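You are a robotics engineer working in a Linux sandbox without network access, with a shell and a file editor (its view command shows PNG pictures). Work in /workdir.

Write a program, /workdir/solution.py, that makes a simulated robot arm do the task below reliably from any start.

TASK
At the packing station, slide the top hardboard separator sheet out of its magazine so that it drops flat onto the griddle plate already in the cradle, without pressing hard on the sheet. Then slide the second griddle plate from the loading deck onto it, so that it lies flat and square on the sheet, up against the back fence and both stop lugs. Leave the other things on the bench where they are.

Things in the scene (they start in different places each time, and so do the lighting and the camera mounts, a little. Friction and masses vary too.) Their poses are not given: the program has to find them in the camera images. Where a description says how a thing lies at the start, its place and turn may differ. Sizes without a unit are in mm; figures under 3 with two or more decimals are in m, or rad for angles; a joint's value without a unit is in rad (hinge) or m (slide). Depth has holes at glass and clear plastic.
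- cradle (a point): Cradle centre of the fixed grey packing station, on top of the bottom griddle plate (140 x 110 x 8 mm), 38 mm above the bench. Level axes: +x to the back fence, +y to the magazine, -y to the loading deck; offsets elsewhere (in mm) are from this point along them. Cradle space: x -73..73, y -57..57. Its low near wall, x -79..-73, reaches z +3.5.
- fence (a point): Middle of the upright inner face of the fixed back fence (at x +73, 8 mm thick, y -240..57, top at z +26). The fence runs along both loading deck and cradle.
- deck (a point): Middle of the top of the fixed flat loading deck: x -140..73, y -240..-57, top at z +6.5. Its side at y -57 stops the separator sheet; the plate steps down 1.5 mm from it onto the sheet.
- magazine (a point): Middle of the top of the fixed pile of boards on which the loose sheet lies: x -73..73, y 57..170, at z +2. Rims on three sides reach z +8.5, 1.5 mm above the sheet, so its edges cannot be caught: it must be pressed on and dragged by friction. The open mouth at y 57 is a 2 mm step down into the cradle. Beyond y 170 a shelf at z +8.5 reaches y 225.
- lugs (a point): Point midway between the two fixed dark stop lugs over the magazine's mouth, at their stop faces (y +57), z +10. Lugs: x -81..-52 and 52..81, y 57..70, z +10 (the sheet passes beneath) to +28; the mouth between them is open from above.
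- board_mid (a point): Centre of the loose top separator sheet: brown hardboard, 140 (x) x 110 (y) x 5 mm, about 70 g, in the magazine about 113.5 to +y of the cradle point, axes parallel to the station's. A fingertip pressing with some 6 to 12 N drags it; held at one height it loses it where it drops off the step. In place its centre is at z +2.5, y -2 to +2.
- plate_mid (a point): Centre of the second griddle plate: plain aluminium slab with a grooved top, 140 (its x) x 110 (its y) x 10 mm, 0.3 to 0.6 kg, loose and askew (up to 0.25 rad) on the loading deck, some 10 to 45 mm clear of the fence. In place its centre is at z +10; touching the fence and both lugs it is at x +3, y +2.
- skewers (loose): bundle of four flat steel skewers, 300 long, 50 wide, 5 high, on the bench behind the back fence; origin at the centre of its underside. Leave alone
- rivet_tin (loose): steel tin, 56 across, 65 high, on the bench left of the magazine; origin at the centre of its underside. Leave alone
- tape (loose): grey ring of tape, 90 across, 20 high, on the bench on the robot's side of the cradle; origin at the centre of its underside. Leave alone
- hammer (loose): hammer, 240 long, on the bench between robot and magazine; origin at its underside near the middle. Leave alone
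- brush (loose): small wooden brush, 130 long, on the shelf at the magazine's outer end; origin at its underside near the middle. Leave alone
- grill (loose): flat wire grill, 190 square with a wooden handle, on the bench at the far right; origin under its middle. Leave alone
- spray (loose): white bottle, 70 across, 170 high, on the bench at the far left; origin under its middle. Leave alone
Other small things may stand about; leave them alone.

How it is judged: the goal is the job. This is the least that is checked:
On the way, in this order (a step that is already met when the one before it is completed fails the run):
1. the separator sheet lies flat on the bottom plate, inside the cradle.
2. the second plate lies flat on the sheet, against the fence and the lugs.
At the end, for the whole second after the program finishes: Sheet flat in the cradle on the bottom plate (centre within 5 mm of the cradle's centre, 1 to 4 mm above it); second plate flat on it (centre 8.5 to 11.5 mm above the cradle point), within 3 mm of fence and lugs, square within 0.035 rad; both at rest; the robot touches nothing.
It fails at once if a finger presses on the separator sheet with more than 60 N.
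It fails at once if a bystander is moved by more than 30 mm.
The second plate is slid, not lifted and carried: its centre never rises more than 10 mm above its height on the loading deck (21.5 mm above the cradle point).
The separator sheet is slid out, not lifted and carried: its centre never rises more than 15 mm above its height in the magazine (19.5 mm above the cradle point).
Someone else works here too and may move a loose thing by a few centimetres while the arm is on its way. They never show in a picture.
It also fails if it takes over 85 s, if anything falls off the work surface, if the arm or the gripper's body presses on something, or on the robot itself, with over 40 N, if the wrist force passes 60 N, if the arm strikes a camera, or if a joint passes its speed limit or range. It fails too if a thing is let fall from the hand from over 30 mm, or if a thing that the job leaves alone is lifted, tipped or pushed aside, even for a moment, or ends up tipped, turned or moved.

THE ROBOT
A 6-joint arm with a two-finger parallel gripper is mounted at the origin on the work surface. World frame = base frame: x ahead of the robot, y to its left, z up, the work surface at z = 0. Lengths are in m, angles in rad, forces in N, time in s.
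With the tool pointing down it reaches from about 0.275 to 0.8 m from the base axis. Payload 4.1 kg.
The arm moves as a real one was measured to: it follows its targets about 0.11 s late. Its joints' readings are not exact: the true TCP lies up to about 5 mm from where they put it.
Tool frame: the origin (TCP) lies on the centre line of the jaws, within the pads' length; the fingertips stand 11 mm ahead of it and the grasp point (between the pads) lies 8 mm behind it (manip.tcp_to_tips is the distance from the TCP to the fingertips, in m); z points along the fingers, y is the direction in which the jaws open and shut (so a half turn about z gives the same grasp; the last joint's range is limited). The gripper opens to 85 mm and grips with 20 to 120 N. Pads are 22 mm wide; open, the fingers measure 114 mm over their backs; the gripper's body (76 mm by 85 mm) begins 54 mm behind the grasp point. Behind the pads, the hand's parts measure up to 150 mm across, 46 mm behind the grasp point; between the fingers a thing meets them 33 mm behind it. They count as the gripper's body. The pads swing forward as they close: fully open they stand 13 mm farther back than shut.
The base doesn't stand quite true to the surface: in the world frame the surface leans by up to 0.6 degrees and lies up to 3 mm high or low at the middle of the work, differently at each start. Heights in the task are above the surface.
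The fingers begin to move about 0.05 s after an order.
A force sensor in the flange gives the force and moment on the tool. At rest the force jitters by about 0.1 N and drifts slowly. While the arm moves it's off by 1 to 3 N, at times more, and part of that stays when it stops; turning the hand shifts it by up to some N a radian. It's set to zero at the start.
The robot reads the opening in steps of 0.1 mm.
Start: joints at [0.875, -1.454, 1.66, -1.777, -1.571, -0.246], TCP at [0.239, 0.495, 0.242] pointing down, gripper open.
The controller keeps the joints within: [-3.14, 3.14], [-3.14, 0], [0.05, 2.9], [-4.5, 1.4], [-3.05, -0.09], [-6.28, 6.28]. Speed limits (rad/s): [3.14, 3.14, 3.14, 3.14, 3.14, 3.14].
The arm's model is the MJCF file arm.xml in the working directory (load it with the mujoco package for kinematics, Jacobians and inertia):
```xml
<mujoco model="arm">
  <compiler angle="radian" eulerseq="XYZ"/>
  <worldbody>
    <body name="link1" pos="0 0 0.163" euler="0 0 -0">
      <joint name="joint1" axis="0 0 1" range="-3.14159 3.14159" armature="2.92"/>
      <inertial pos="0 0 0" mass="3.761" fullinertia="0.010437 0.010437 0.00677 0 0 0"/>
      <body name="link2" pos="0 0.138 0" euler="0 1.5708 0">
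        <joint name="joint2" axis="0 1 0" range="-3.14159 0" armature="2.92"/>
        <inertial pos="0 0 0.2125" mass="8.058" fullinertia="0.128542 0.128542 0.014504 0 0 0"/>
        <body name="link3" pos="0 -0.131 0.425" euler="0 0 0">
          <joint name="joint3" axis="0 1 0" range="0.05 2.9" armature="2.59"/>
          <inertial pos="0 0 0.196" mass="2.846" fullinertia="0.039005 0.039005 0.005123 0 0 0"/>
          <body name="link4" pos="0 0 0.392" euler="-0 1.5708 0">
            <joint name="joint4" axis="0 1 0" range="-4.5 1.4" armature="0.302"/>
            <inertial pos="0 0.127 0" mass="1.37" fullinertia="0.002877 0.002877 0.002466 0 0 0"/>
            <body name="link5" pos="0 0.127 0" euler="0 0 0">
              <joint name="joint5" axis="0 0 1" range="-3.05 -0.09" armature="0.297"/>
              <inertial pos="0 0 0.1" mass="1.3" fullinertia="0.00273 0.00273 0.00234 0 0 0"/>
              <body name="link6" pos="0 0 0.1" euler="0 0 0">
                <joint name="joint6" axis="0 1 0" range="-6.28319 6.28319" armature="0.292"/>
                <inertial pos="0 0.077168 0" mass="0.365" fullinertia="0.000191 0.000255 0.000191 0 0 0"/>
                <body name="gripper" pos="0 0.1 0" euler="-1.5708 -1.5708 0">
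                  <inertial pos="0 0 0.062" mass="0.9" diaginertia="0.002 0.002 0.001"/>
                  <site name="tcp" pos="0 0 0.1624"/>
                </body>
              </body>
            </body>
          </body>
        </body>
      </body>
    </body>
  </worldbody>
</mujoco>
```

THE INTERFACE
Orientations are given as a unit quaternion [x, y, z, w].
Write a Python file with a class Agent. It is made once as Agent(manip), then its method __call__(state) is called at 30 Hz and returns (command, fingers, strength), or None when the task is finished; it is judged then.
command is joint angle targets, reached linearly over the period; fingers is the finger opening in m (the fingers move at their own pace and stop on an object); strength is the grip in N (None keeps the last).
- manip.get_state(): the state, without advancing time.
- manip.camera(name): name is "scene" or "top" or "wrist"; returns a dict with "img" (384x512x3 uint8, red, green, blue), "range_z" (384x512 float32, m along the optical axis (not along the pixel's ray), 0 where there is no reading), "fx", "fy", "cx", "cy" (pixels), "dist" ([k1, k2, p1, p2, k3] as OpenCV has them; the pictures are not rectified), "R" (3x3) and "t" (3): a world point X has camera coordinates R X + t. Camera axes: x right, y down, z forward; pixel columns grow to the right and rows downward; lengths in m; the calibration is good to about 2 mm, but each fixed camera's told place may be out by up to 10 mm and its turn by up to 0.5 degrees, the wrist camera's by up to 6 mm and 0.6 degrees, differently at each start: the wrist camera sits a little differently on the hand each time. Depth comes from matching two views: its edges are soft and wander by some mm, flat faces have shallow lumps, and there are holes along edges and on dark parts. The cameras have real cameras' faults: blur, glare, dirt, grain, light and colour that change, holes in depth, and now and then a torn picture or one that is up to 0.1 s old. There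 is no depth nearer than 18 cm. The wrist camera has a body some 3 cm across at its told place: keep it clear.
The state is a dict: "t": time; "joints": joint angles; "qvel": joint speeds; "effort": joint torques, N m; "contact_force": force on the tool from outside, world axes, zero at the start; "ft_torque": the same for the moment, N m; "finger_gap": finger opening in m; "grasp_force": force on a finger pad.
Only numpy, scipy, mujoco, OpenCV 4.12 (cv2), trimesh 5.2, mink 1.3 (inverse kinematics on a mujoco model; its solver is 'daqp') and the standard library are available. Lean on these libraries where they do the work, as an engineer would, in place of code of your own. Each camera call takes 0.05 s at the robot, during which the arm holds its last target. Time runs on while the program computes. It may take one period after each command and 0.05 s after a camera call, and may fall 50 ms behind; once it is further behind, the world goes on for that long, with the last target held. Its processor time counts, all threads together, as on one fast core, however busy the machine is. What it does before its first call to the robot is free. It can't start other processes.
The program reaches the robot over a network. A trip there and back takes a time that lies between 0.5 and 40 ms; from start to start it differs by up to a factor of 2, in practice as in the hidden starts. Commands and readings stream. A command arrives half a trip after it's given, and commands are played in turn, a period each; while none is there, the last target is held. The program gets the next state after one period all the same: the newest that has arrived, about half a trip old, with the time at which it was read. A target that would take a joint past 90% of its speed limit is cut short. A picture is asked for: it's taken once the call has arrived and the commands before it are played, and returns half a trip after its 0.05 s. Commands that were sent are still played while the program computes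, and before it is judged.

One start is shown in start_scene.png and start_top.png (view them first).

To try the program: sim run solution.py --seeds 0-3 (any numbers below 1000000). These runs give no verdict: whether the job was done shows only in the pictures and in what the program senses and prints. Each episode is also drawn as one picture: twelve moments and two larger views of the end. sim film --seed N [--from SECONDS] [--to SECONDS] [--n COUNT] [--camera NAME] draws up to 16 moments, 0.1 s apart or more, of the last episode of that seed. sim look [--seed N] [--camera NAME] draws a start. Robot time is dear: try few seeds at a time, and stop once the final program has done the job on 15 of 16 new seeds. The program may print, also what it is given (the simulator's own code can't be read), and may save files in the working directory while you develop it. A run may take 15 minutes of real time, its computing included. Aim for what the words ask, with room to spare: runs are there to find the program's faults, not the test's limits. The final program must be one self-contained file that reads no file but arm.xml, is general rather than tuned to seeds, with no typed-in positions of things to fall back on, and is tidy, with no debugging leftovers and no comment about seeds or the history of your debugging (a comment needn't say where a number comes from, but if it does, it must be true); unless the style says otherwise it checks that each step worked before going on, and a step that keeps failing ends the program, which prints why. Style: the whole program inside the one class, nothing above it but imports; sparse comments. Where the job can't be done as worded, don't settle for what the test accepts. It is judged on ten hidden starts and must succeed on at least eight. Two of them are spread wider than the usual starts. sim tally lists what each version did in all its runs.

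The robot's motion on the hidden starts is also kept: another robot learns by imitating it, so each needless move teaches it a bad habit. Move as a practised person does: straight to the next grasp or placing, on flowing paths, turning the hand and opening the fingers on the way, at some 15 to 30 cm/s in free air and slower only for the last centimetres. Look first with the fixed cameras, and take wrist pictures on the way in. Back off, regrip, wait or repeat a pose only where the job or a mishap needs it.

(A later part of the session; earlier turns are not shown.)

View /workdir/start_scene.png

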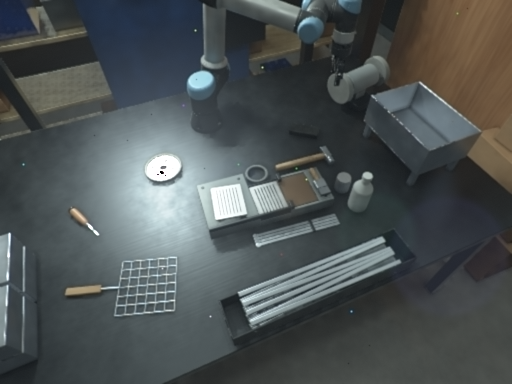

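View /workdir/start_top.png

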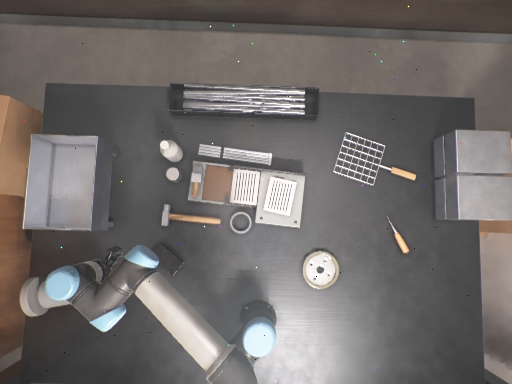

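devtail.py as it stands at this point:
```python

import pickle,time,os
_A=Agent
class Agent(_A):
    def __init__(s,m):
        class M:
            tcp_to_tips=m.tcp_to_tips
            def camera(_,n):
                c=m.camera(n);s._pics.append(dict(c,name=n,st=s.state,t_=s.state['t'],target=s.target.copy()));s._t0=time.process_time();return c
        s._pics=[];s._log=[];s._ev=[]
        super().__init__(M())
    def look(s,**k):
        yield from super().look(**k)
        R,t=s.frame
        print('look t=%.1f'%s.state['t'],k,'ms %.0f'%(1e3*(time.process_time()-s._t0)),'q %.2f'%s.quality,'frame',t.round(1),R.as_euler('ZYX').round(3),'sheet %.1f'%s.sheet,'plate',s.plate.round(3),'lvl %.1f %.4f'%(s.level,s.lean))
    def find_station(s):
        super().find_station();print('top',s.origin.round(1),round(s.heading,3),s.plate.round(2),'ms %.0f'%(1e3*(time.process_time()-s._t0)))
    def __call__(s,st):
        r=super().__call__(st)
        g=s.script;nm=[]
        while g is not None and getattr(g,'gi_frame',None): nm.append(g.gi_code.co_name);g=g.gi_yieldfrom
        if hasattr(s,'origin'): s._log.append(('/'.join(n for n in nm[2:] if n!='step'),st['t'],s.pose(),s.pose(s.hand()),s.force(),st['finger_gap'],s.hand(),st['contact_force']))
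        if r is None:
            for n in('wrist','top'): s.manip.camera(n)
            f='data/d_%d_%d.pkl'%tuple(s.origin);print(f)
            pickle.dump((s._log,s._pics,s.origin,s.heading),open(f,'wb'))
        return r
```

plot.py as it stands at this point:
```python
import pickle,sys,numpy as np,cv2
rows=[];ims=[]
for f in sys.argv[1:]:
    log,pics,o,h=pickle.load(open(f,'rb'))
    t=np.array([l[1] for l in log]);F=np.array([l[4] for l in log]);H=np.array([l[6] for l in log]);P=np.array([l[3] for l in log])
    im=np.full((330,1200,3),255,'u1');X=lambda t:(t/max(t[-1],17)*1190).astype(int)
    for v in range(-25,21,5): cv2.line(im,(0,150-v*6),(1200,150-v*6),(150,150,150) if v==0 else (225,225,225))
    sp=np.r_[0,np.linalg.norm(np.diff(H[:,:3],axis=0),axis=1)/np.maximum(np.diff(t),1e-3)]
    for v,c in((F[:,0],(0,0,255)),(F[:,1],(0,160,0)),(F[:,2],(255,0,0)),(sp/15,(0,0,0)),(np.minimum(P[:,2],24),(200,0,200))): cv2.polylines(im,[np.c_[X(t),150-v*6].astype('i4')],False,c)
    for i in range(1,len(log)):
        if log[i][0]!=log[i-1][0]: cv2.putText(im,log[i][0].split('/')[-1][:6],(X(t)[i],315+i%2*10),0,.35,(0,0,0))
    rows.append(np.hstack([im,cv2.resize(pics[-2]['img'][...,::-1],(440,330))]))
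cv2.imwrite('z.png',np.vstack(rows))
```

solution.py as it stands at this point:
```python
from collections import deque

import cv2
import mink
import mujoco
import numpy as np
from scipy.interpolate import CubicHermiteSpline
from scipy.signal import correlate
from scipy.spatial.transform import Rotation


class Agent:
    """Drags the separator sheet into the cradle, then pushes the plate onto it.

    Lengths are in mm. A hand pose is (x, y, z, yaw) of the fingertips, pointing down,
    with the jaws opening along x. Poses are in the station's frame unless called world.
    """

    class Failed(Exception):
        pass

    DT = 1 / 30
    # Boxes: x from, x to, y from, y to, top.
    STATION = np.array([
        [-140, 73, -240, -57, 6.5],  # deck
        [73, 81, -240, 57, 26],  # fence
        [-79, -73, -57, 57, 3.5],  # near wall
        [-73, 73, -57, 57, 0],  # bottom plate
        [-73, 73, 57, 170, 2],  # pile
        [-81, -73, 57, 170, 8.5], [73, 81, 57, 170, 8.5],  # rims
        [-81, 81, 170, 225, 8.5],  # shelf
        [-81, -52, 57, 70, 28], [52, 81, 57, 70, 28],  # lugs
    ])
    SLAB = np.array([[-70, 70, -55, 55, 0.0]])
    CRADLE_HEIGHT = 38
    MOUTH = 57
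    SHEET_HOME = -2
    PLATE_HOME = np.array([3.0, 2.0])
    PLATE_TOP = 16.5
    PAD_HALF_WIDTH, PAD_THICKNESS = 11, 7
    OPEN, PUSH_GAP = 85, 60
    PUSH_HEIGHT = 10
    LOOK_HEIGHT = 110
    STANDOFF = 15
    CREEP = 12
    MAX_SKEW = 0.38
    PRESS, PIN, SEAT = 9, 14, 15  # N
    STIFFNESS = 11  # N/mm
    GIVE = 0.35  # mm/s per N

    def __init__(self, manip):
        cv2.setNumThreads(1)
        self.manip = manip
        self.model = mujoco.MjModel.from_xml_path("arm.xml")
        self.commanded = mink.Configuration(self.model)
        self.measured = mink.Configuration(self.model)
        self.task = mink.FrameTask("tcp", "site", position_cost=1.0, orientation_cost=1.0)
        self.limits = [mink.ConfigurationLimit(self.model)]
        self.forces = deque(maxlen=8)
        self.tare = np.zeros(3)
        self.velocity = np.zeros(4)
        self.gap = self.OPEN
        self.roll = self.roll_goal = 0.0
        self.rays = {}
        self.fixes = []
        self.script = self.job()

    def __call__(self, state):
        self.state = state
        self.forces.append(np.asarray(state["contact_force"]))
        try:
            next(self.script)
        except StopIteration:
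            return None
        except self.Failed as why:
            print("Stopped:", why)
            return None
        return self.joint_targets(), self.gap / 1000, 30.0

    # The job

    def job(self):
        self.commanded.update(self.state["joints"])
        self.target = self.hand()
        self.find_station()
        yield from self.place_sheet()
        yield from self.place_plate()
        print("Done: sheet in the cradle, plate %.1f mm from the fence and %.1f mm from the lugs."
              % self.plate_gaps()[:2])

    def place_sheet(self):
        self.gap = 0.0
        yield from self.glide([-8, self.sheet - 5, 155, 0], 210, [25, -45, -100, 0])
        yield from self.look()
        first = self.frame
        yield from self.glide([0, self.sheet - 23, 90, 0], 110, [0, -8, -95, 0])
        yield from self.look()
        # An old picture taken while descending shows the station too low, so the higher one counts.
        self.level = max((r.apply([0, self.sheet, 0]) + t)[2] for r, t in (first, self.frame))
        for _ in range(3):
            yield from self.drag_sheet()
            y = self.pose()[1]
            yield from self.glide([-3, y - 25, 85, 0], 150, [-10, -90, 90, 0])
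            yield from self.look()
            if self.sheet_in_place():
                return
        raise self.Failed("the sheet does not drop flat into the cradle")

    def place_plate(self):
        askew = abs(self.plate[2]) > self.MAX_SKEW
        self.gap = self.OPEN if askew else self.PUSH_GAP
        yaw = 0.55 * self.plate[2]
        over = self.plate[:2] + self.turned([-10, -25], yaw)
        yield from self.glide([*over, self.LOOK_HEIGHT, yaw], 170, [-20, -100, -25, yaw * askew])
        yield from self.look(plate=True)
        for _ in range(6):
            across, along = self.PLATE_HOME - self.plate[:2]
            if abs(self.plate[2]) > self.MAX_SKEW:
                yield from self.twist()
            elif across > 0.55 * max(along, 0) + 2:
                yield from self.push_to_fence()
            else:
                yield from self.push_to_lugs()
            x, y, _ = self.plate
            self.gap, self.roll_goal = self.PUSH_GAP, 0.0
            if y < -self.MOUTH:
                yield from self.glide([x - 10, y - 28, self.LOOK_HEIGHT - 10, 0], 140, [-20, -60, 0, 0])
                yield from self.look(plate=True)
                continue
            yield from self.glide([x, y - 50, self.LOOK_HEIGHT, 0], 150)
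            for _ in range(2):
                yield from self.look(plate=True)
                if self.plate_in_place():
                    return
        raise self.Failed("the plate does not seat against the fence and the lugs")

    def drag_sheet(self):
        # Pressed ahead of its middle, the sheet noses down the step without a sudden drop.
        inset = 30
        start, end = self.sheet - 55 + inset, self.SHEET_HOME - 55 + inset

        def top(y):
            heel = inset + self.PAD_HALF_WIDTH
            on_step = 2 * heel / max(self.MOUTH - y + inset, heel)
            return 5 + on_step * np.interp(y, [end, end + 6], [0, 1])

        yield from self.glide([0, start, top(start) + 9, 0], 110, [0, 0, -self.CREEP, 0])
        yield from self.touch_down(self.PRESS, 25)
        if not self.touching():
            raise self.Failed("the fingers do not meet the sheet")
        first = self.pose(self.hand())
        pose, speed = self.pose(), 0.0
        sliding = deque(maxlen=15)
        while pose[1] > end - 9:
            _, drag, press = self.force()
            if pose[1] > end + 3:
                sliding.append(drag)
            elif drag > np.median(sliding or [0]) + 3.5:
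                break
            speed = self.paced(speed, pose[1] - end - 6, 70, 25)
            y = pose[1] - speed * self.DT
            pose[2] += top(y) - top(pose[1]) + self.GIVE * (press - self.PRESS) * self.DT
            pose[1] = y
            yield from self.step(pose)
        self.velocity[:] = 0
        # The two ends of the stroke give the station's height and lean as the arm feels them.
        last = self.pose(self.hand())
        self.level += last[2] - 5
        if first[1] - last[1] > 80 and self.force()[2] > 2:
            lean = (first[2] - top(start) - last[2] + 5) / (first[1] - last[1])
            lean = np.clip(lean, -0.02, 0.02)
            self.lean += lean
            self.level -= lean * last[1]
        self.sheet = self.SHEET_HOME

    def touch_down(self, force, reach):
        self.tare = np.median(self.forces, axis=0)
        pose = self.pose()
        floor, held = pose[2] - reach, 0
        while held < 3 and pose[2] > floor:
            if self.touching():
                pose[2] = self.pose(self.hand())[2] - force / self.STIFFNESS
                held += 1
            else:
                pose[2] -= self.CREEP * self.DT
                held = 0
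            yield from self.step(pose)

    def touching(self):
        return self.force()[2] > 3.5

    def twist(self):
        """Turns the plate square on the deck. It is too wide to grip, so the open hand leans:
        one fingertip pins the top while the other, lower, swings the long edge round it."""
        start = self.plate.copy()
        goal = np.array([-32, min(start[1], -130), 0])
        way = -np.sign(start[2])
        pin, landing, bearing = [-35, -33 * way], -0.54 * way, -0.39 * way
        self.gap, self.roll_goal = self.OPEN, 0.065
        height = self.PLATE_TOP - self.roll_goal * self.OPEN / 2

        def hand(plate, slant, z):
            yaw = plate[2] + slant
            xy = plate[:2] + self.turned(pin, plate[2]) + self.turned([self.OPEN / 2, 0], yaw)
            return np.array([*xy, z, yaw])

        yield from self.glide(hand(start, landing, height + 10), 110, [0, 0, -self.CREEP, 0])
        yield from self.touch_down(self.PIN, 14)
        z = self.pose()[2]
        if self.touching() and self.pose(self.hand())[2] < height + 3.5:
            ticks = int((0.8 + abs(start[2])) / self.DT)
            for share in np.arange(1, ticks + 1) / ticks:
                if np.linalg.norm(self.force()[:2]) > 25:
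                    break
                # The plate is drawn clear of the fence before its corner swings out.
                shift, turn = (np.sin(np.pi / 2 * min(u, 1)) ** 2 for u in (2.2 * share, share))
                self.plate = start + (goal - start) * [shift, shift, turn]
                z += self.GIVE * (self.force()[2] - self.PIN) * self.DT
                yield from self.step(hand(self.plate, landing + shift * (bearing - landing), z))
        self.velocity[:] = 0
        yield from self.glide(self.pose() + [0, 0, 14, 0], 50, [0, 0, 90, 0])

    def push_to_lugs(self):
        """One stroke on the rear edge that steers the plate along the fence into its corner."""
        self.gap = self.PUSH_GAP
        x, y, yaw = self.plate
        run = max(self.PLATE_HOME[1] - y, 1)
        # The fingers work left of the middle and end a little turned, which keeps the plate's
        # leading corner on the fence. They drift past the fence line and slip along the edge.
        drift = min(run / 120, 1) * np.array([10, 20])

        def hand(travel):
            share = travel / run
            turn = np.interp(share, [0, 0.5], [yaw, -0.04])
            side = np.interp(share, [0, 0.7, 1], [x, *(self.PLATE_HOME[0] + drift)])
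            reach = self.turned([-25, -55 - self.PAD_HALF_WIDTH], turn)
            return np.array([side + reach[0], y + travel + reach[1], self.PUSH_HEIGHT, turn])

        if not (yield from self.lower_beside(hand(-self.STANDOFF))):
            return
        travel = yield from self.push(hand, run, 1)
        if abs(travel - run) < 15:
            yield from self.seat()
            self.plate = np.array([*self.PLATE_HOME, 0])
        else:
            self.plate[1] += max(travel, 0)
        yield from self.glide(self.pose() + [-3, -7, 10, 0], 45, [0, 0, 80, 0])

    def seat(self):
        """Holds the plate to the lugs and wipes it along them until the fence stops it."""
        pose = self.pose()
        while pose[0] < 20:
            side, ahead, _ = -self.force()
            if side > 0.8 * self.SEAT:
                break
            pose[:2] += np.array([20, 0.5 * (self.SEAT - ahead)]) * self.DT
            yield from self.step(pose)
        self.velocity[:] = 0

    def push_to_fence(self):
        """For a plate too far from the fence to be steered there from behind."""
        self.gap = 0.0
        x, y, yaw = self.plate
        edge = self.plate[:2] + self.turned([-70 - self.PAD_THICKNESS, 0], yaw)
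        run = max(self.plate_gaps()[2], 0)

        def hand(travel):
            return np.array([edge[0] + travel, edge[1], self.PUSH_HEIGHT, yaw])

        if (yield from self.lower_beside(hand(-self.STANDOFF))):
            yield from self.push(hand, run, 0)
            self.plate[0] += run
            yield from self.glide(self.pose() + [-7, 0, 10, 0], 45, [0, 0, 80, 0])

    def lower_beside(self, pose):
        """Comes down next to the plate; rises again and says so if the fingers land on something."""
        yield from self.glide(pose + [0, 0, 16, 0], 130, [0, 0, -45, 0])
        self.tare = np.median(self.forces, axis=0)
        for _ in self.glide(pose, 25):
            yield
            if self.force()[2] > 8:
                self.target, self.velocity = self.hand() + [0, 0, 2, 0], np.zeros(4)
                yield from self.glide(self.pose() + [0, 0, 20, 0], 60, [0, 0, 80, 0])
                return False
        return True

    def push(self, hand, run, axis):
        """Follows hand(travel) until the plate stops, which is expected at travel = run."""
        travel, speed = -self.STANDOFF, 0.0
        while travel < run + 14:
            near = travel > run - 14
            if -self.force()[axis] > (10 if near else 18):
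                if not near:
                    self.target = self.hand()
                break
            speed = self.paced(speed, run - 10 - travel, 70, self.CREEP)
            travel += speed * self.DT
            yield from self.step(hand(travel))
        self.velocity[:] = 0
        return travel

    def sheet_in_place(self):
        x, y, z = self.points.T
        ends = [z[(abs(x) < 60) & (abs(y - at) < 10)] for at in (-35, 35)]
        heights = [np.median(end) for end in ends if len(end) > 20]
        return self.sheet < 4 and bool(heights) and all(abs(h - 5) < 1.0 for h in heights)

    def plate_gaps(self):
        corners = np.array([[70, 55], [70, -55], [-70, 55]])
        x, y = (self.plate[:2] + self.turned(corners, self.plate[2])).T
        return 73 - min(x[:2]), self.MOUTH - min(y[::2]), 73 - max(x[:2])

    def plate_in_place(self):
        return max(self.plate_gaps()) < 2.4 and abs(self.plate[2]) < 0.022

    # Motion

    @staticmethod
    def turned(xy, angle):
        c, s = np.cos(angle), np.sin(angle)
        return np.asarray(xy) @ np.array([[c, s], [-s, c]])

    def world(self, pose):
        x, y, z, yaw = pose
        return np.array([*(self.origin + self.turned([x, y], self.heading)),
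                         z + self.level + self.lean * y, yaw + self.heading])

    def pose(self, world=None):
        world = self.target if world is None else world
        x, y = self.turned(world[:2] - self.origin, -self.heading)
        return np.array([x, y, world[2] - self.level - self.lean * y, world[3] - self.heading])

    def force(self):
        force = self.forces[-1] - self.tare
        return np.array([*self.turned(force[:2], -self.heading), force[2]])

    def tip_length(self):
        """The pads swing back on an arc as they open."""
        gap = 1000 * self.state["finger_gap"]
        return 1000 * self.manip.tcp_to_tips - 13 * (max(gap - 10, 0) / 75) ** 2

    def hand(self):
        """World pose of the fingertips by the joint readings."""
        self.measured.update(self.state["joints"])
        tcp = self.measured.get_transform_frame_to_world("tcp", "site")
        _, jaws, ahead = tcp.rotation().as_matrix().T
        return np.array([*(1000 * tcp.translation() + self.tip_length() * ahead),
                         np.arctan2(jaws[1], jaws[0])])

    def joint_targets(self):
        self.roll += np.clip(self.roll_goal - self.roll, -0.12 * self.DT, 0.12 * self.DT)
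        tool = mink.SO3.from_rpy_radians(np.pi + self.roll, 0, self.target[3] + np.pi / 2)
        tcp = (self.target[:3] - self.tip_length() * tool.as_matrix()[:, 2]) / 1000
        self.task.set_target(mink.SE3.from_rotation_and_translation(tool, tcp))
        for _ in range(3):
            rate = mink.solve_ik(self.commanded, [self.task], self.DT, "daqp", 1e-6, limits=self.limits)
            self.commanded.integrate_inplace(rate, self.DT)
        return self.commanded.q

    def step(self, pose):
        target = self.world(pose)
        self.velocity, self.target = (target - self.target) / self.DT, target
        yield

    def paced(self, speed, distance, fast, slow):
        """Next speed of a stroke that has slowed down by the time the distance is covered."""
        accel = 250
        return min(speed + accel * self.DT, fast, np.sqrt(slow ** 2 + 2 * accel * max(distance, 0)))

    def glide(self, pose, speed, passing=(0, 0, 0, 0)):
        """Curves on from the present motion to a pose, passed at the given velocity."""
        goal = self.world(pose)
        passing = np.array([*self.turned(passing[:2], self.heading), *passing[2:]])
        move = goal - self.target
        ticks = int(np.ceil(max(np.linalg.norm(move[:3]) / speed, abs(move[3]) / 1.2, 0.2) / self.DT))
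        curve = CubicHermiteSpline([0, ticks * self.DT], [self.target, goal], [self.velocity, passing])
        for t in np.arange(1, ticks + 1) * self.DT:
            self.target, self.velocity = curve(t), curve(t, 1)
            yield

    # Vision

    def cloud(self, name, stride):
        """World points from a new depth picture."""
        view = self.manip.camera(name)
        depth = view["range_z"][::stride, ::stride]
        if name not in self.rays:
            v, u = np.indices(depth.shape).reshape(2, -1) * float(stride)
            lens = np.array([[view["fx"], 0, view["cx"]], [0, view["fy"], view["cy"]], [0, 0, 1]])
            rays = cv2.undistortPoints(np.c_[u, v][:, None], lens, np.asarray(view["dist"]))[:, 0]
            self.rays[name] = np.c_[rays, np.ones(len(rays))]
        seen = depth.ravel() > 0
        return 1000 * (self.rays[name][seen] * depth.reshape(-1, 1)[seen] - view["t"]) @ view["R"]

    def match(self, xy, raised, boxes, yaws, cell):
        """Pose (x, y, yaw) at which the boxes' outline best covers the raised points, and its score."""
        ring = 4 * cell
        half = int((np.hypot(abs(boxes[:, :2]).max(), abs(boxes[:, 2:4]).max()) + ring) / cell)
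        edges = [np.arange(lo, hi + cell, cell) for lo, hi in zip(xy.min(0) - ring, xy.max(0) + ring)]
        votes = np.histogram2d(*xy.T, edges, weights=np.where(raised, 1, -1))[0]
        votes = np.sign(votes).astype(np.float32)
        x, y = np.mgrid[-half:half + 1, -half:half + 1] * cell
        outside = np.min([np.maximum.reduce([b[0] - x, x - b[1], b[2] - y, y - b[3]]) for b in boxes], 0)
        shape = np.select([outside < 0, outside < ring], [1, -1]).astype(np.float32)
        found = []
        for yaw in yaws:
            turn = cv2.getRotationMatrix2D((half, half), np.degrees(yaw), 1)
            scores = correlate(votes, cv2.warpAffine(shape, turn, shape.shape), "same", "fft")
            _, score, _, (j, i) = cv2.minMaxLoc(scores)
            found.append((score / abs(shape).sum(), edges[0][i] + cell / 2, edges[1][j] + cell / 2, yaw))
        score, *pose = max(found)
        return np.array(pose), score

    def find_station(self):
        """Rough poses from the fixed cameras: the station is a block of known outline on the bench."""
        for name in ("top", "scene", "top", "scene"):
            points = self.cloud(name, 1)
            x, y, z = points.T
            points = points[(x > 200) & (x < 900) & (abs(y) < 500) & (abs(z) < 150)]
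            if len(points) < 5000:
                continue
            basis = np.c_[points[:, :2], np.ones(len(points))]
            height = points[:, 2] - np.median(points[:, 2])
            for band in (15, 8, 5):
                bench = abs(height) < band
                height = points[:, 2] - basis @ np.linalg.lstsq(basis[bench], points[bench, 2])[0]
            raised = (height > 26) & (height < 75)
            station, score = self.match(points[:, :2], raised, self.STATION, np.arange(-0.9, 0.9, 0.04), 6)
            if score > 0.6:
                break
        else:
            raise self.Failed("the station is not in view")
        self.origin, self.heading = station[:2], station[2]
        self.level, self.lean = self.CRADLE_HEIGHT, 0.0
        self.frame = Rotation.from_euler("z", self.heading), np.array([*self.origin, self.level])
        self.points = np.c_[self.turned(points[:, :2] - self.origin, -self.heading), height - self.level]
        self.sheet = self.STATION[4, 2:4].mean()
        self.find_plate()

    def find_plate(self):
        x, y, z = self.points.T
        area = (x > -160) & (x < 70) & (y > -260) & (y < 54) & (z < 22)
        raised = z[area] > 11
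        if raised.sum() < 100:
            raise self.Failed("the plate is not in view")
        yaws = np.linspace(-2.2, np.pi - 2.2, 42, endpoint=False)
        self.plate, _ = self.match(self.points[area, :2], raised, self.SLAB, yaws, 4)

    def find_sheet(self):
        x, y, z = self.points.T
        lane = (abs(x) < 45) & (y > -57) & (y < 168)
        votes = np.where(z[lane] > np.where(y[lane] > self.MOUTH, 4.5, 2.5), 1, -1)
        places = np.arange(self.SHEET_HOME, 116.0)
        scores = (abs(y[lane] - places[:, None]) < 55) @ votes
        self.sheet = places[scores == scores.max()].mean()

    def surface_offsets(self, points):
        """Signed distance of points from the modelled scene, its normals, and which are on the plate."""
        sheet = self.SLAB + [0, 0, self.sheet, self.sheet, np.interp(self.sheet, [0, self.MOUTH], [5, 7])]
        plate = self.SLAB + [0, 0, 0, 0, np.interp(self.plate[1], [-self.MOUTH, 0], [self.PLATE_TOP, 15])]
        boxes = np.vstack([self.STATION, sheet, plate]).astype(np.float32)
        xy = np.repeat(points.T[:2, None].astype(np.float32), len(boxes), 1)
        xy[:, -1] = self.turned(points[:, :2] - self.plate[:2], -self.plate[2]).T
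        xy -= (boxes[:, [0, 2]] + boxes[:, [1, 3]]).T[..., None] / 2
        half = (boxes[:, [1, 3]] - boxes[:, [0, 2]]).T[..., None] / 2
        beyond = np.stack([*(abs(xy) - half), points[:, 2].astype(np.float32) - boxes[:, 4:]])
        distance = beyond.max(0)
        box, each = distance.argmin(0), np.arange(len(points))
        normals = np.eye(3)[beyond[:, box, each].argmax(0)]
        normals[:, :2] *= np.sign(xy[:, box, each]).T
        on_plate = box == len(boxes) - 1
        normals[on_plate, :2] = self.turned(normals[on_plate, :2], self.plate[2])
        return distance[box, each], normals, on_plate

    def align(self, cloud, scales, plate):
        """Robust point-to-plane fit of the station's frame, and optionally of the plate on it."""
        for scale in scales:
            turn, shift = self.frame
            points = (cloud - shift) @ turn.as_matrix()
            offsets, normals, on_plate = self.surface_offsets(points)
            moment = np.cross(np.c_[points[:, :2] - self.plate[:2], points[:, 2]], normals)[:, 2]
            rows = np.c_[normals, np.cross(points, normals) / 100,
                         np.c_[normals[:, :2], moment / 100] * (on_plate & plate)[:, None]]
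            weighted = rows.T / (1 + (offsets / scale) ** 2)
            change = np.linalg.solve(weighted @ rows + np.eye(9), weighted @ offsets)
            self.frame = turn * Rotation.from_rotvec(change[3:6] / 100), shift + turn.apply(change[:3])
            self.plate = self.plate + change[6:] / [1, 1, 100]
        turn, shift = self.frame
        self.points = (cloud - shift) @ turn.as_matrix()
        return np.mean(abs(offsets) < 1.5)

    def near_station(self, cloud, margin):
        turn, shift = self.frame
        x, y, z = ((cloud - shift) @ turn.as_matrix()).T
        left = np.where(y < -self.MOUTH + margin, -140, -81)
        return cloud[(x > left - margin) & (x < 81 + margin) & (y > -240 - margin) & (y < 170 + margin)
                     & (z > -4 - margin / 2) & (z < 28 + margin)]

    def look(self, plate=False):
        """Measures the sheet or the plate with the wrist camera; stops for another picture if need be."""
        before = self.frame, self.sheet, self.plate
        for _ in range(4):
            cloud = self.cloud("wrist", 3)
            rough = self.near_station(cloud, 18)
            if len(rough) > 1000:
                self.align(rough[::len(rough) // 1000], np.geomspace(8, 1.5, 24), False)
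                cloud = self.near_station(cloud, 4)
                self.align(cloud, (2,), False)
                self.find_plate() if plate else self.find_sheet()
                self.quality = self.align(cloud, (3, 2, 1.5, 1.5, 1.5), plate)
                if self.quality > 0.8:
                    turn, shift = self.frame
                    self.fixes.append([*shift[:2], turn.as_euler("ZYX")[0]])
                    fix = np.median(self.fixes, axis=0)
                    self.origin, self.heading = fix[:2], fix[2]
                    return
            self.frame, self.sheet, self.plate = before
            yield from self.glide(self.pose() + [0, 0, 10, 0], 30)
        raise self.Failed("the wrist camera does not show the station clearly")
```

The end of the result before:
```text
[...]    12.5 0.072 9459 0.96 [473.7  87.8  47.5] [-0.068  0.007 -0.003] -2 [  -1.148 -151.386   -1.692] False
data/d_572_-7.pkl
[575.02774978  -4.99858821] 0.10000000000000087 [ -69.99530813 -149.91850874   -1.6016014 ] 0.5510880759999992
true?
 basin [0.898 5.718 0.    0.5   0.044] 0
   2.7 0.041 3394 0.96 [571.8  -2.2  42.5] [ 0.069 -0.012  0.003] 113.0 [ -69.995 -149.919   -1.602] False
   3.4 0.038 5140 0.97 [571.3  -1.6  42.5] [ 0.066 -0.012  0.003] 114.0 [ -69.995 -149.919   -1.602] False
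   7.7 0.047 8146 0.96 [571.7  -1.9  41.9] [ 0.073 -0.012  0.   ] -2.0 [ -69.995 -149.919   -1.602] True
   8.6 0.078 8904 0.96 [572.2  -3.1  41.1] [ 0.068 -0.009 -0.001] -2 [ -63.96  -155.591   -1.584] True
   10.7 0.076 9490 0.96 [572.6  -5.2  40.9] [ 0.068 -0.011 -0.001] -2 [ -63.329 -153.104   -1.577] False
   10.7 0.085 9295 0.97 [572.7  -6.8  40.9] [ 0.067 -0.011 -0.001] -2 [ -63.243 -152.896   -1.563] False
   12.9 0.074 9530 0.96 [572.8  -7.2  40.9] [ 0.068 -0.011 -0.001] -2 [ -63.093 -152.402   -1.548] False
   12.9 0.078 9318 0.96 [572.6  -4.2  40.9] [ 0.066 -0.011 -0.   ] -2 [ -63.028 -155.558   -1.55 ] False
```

```bash
cd /workdir; cat solution.py devtail.py > dev.py; sim run dev.py --seeds 6-7 | grep -v drawn | tee out.txt; python plot.py $(grep -o 'data/.*pkl' out.txt)
```

View /workdir/z.png

```text
seed 6: ran (21.12 s, 0.08 s of it while the program computed)
  peaks (forces smoothed over 0.04 s; joint_speed as a share of its limit): {'wrist_N': 25.56, 'joint_speed': 0.48}
  printed:
    top [473.  85.] -0.06 [  -9.96 -145.94   -1.68] ms 296
    look t=2.0 {} ms 104 q 0.95 frame [471.8  93.6  48.5] [-0.07   0.008  0.001] sheet 113.0 plate [  -9.957 -145.941   -1.676] lvl 38.0 0.0000
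    look t=2.7 {} ms 76 q 0.97 frame [472.5  93.5  48.2] [-0.071  0.007  0.001] sheet 113.0 plate [  -9.957 -145.941   -1.676] lvl 38.0 0.0000
    look t=7.4 {} ms 80 q 0.95 frame [473.5  91.6  47.9] [-0.071  0.007 -0.001] sheet -2.0 plate [  -9.957 -145.941   -1.676] lvl 43.2 0.0020
    look t=8.3 {'plate': True} ms 100 q 0.97 frame [473.9  88.8  48.3] [-0.073  0.007  0.002] sheet -2.0 plate [  -1.785 -151.201   -1.705] lvl 43.2 0.0020
    look t=13.9 {'plate': True} ms 88 q 0.97 frame [473.9  91.   47.5] [-0.069  0.006 -0.002] sheet -2.0 plate [-2.75210e+01 -1.49127e+02 -2.00000e-02] lvl 43.2 0.0020
    look t=19.7 {'plate': True} ms 72 q 0.97 frame [473.3  92.   48.1] [-0.07   0.007 -0.001] sheet -2.0 plate [ 2.142  1.738 -0.015] lvl 43.2 0.0020
    Done: sheet in the cradle, plate 1.7 mm from the fence and 1.3 mm from the lugs.
    data/d_473_91.pkl
seed 7: ran (21.43 s, 0.11 s of it while the program computed)
  peaks (forces smoothed over 0.04 s; joint_speed as a share of its limit): {'wrist_N': 23.49, 'joint_speed': 0.47}
  printed:
    top [575.  -5.] 0.1 [ -70.   -149.92   -1.6 ] ms 602
    look t=2.6 {} ms 48 q 0.95 frame [571.4  -2.5  42.5] [ 0.063 -0.011  0.003] sheet 114.0 plate [ -69.995 -149.919   -1.602] lvl 38.0 0.0000
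    look t=3.3 {} ms 108 q 0.96 frame [571.6  -1.5  42.6] [ 0.068 -0.011  0.002] sheet 113.0 plate [ -69.995 -149.919   -1.602] lvl 38.0 0.0000
    look t=7.6 {} ms 76 q 0.96 frame [571.7  -2.1  41.9] [ 0.07  -0.012  0.   ] sheet -2.0 plate [ -69.995 -149.919   -1.602] lvl 42.2 0.0081
    look t=8.5 {'plate': True} ms 132 q 0.96 frame [572.5  -2.8  41.2] [ 0.067 -0.007  0.001] sheet -2.0 plate [ -63.697 -155.465   -1.566] lvl 42.2 0.0081
    look t=13.9 {'plate': True} ms 160 q 0.97 frame [572.5  -2.6  41. ] [ 0.066 -0.011 -0.001] sheet -2.0 plate [-3.2261e+01 -1.5482e+02 -3.1000e-02] lvl 42.2 0.0081
    look t=19.9 {'plate': True} ms 96 q 0.97 frame [571.8  -1.6  41.9] [ 0.071 -0.012  0.   ] sheet -2.0 plate [ 2.339  1.813 -0.023] lvl 42.2 0.0081
    look t=19.9 {'plate': True} ms 128 q 0.96 frame [571.7  -1.6  41.9] [ 0.071 -0.012  0.001] sheet -2.0 plate [ 1.688  1.286 -0.016] lvl 42.2 0.0081
    Done: sheet in the cradle, plate 2.2 mm from the fence and 1.8 mm from the lugs.
    data/d_571_-2.pkl
2 run
```

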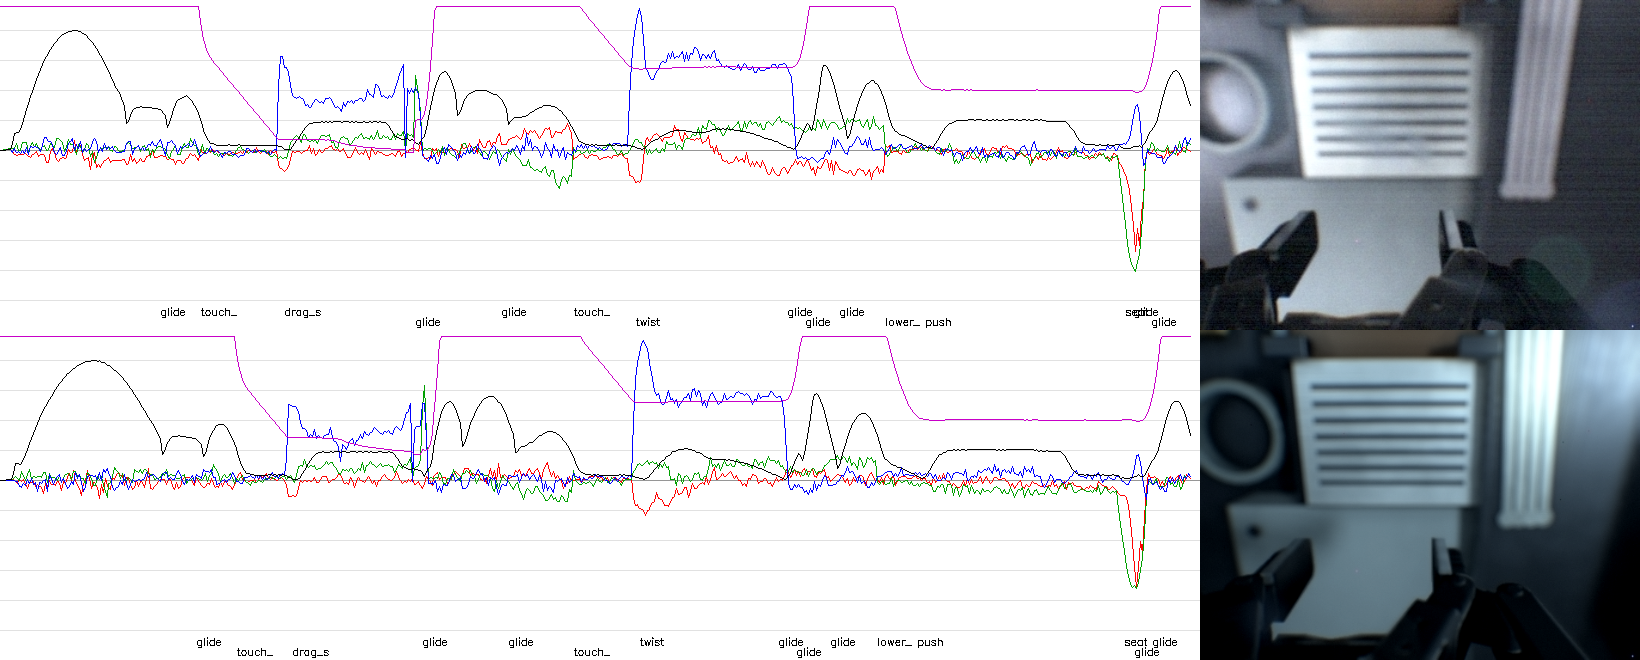

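```bash
cd /workdir; ls -t pics | head -4; python -c "
import cv2,glob,os
f=sorted(glob.glob('pics/film*'),key=os.path.getmtime)[-2:]
I=[cv2.resize(cv2.imread(x)[675:975,60:500],None,fx=3,fy=3,interpolation=cv2.INTER_CUBIC) for x in f]
cv2.imwrite('z.png',cv2.vconcat(I))"; sim film --seed 6 --from 9 --to 14 --n 12 --camera wrist
```

View /workdir/z.png

```text
film_14_7.png
film_14_6.png
look_40.png
look_39.png
picture: /workdir/pics/part_0_6.png
```

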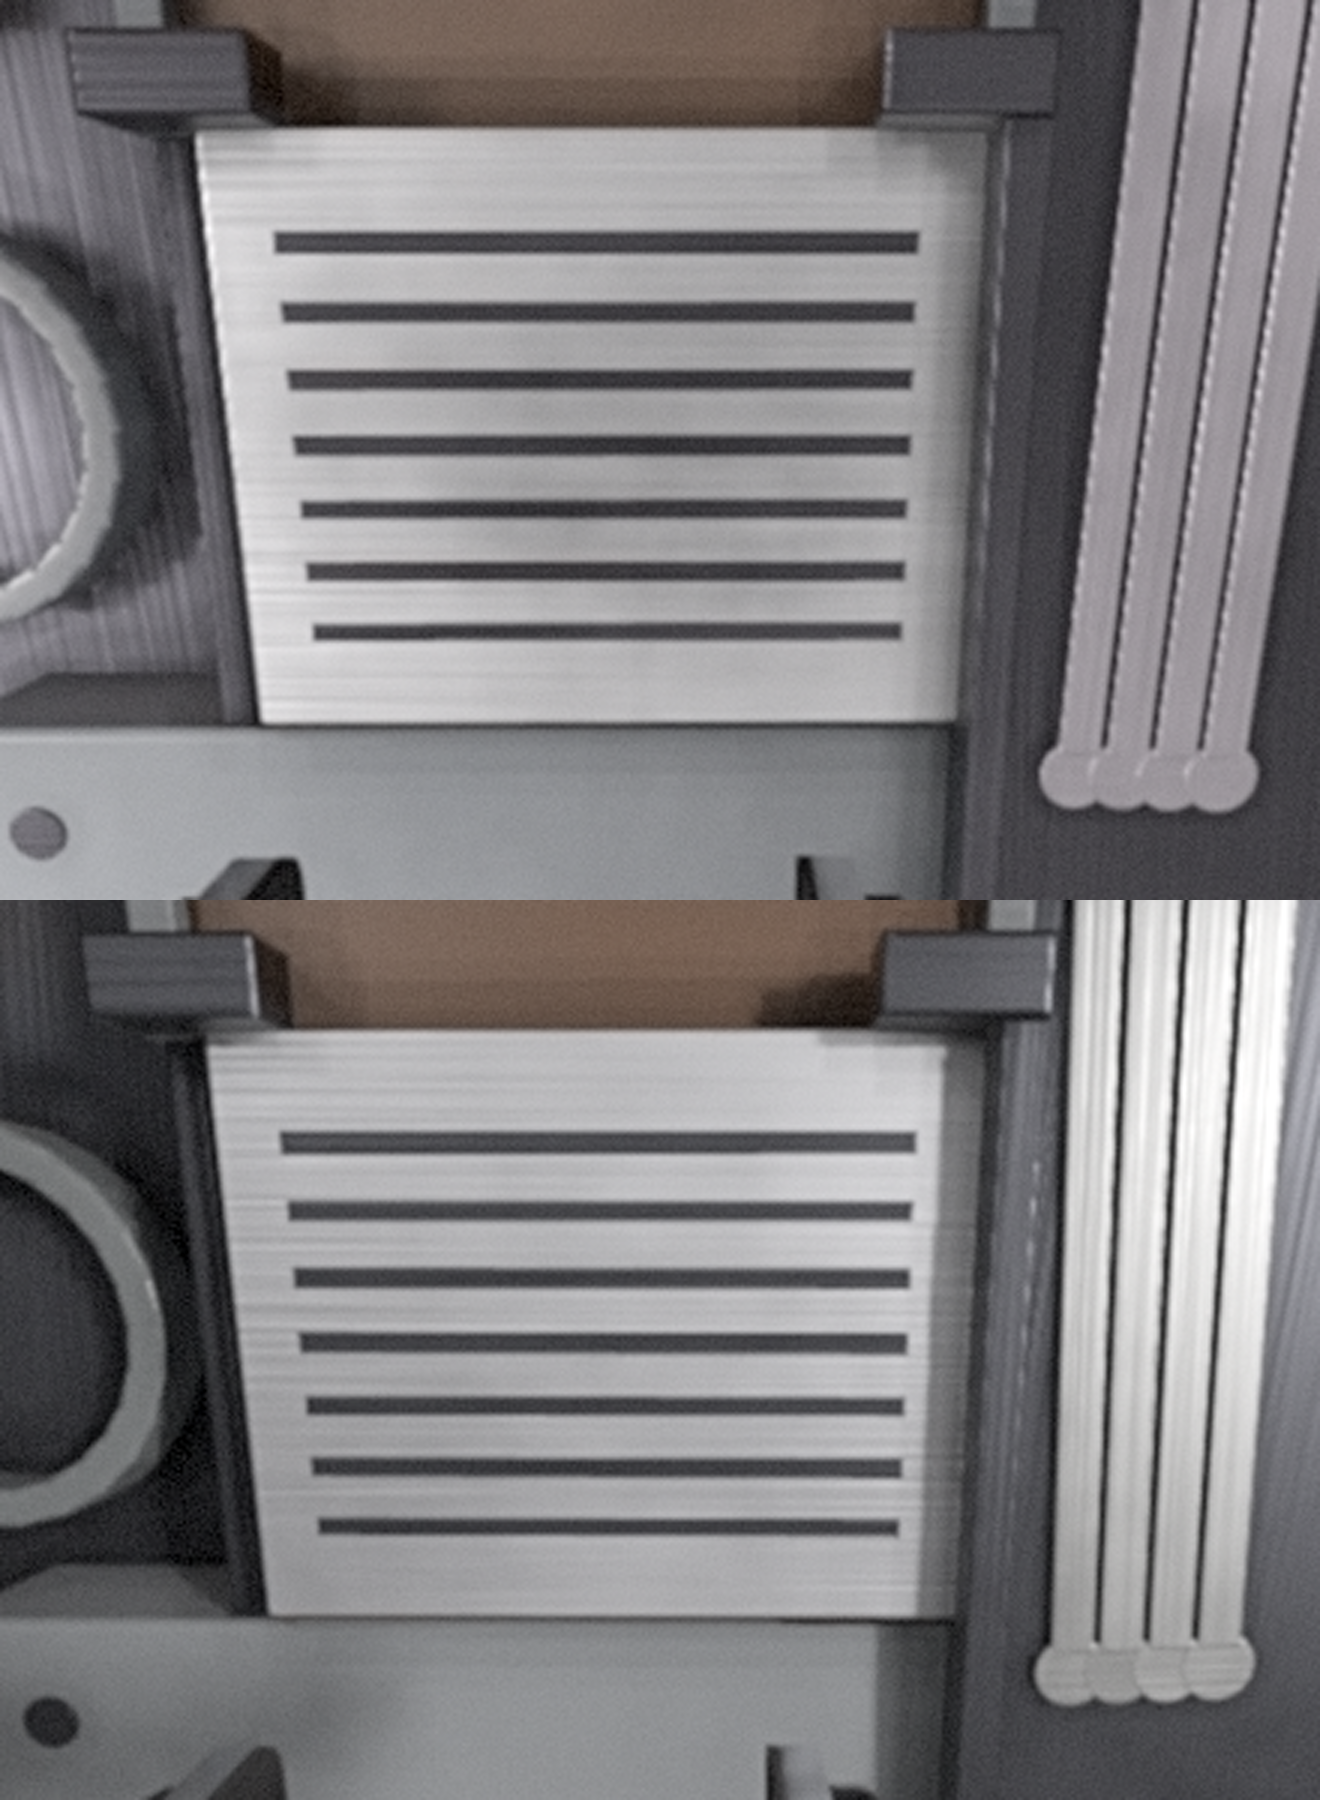

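```bash
cd /workdir; python - <<'E'
s=open('solution.py').read()
def rep(a,b):
    global s
    assert s.count(a)==1,a
    s=s.replace(a,b)
rep("np.linspace(-2.2, np.pi - 2.2, 42, endpoint=False)","np.arange(-29, 13) * np.pi / 42")
rep("np.interp(y, [end, end + 6], [0, 1])","np.interp(y, [end, end + 5], [0.3, 1])")
rep('''            for _ in range(2):
                yield from self.look(plate=True)
                if self.plate_in_place():
                    return
''','''            if (yield from self.plate_in_place()):
                return
''')
a=s.index("    def plate_gaps");b=s.index("    # Motion")
s=s[:a]+'''    def plate_in_place(self):
        """Depth edges wander, so a doubtful picture is averaged with further ones."""
        seen = []
        for _ in range(3):
            yield from self.look(plate=True)
            seen.append(self.plate)
            self.plate = np.median(seen, axis=0)
            if max(self.PLATE_HOME - self.plate[:2]) < 2 and abs(self.plate[2]) < 0.025:
                return True
        return False

'''+s[b:]
rep('''        run = max(self.plate_gaps()[2], 0)
''','''        run = max(73 - x - 70 * np.cos(yaw) - 55 * abs(np.sin(yaw)), 0)
''')
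rep('''        x, y, yaw = self.plate
        edge''','''        x, _, yaw = self.plate
        edge''')
rep('''        print("Done: sheet in the cradle, plate %.1f mm from the fence and %.1f mm from the lugs."
              % self.plate_gaps()[:2])
''','''        print("Done: the sheet is in the cradle and the plate is on it, against the fence and the lugs.")
''')
rep('''            share = travel / run
            turn = np.interp(share, [0, 0.5], [yaw, -0.04])
            side = np.interp(share, [0''','''            turn = np.interp(travel, [0, max(run / 2, 30)], [yaw, -0.04])
            side = np.interp(travel / run, [0''')
rep('''                self.quality = self.align(cloud, (3, 2, 1.5, 1.5, 1.5), plate)
                if self.quality > 0.8:
''','''                if self.align(cloud, (3, 2, 2, 1.5, 1.5, 1.5), plate) > 0.8:
''')
rep('''        """Robust point-to-plane fit of the station's frame, and optionally of the plate on it."""
''','''        """Fits the station's frame, and optionally the plate on it; returns the share of points explained."""
''')
rep('''        self.fixes = []
''','''        self.fixes = []
        self.state = self.target = None
        # The station's frame as the arm works in it, and as the last picture showed it.
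        self.origin = self.heading = self.level = self.lean = None
        self.frame = self.points = None
        self.sheet = self.plate = None  # y of the sheet; x, y, yaw of the plate
''')
rep("""        last = self.pose(self.hand())
        self.level += last[2] - 5
        if first[1] - last[1] > 80 and self.force()[2] > 2:
""","""        last = self.pose(self.hand())
        self.level += last[2] - 5
        if first[1] - last[1] > 80 and self.force()[2] > 2:
""")
open('solution.py','w').write(s)
d=open('devtail.py').read()
d=d.replace("    def find_station","    def align(s,*a):\n        s.quality=super().align(*a);return s.quality\n    def find_station").replace("if hasattr(s,'origin')","if s.origin is not None")
open('devtail.py','w').write(d)
open('fault.py','w').write('''
_B=Agent
class Agent(_B):
    nd=0;npush=0
    def drag_sheet(s):
        s.nd+=1
        if s.nd==1: s.SHEET_HOME=45
        yield from super().drag_sheet()
        s.SHEET_HOME=-2
    def push_to_lugs(s):
        s.npush+=1
        mode=int(s.plate[0]<-40)
        if s.npush==1:
            print('fault mode',mode)
            if mode: yield from s.push_to_fence();return
            s.PLATE_HOME=np.array([-25.,2]);s.seat=lambda:iter(())
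        yield from super().push_to_lugs()
        s.PLATE_HOME=np.array([3.,2]);s.__dict__.pop('seat',None)
''')
E
cat solution.py devtail.py fault.py > dev.py; sim run dev.py --seeds 0-1 | grep -v drawn | tee out.txt; sed -i 's/max(t\[-1\],17)/t[-1]/' plot.py; python plot.py $(grep -o 'data/.*pkl' out.txt)
```

View /workdir/z.png

```text
seed 0: ran (24.2 s, 0.25 s of it while the program computed)
  peaks (forces smoothed over 0.04 s; joint_speed as a share of its limit): {'wrist_N': 24.23, 'joint_speed': 0.21}
  printed:
    top [605. -47.] -0.26 [ -49.99 -137.96   -0.22] ms 479
    look t=3.1 {} ms 108 q 0.96 frame [604.7 -44.8  45.2] [-0.254  0.006  0.005] sheet 113.5 plate [ -49.987 -137.958   -0.224] lvl 38.0 0.0000
    look t=3.8 {} ms 68 q 0.97 frame [605.4 -45.3  45.2] [-0.252  0.006  0.005] sheet 113.0 plate [ -49.987 -137.958   -0.224] lvl 38.0 0.0000
    look t=7.8 {} ms 60 q 0.90 frame [606.2 -47.   44.9] [-0.254  0.005  0.01 ] sheet 41.0 plate [ -49.987 -137.958   -0.224] lvl 44.0 0.0000
    look t=11.2 {} ms 120 q 0.97 frame [606.7 -46.4  45. ] [-0.25   0.005  0.004] sheet -2.0 plate [ -49.987 -137.958   -0.224] lvl 43.0 0.0000
    look t=12.0 {'plate': True} ms 148 q 0.97 frame [606.2 -47.6  44.6] [-0.247  0.005  0.004] sheet -2.0 plate [ -49.468 -140.476   -0.226] lvl 43.0 0.0000
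    fault mode 1
    look t=16.7 {'plate': True} ms 144 q 0.97 frame [606.9 -47.   44.7] [-0.248  0.006  0.003] sheet -2.0 plate [  -8.371 -145.014   -0.261] lvl 43.0 0.0000
    look t=22.8 {'plate': True} ms 124 q 0.97 frame [606.7 -45.9  45.1] [-0.246  0.006  0.004] sheet -2.0 plate [ 2.405  1.372 -0.009] lvl 43.0 0.0000
    Done: the sheet is in the cradle and the plate is on it, against the fence and the lugs.
    data/d_606_-46.pkl
seed 1: ran (23.52 s, 0.26 s of it while the program computed)
  peaks (forces smoothed over 0.04 s; joint_speed as a share of its limit): {'wrist_N': 20.56, 'joint_speed': 0.32}
  printed:
    top [593.  19.] 0.22 [-3.3930e+01 -1.3394e+02 -7.0000e-02] ms 418
    look t=2.6 {} ms 108 q 0.95 frame [590.6   3.7  41.7] [ 0.209  0.005 -0.001] sheet 114.0 plate [-3.39310e+01 -1.33937e+02 -7.50000e-02] lvl 38.0 0.0000
    look t=3.3 {} ms 108 q 0.97 frame [591.6   4.5  41.4] [ 0.217  0.006 -0.001] sheet 113.5 plate [-3.39310e+01 -1.33937e+02 -7.50000e-02] lvl 38.0 0.0000
    look t=7.4 {} ms 144 q 0.91 frame [593.4  -1.   40.8] [0.218 0.005 0.005] sheet 43.0 plate [-3.39310e+01 -1.33937e+02 -7.50000e-02] lvl 40.8 0.0000
    look t=10.6 {} ms 92 q 0.96 frame [592.7   3.5  41. ] [ 0.215  0.006 -0.003] sheet -2.0 plate [-3.39310e+01 -1.33937e+02 -7.50000e-02] lvl 40.0 0.0000
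    look t=11.4 {'plate': True} ms 80 q 0.97 frame [593.2   2.8  40.7] [ 0.216  0.007 -0.004] sheet -2.0 plate [-2.86550e+01 -1.36717e+02 -1.15000e-01] lvl 40.0 0.0000
    fault mode 0
    look t=17.1 {'plate': True} ms 92 q 0.94 frame [592.5   3.6  41.4] [ 0.215  0.006 -0.004] sheet -2.0 plate [-5.661 -1.538 -0.025] lvl 40.0 0.0000
    look t=17.1 {'plate': True} ms 112 q 0.94 frame [592.6   3.5  41.4] [ 0.216  0.005 -0.004] sheet -2.0 plate [-5.619 -1.255 -0.032] lvl 40.0 0.0000
    look t=17.1 {'plate': True} ms 196 q 0.94 frame [592.4   3.9  41.5] [ 0.217  0.006 -0.003] sheet -2.0 plate [-6.087 -1.437 -0.028] lvl 40.0 0.0000
    look t=22.0 {'plate': True} ms 96 q 0.96 frame [592.4   4.   41.1] [ 0.219  0.006 -0.003] sheet -2.0 plate [2.261 2.145 0.027] lvl 40.0 0.0000
    look t=22.0 {'plate': True} ms 96 q 0.96 frame [592.5   3.7  41.1] [ 0.216  0.007 -0.003] sheet -2.0 plate [2.247 1.362 0.003] lvl 40.0 0.0000
    Done: the sheet is in the cradle and the plate is on it, against the fence and the lugs.
    data/d_592_3.pkl
2 run
```

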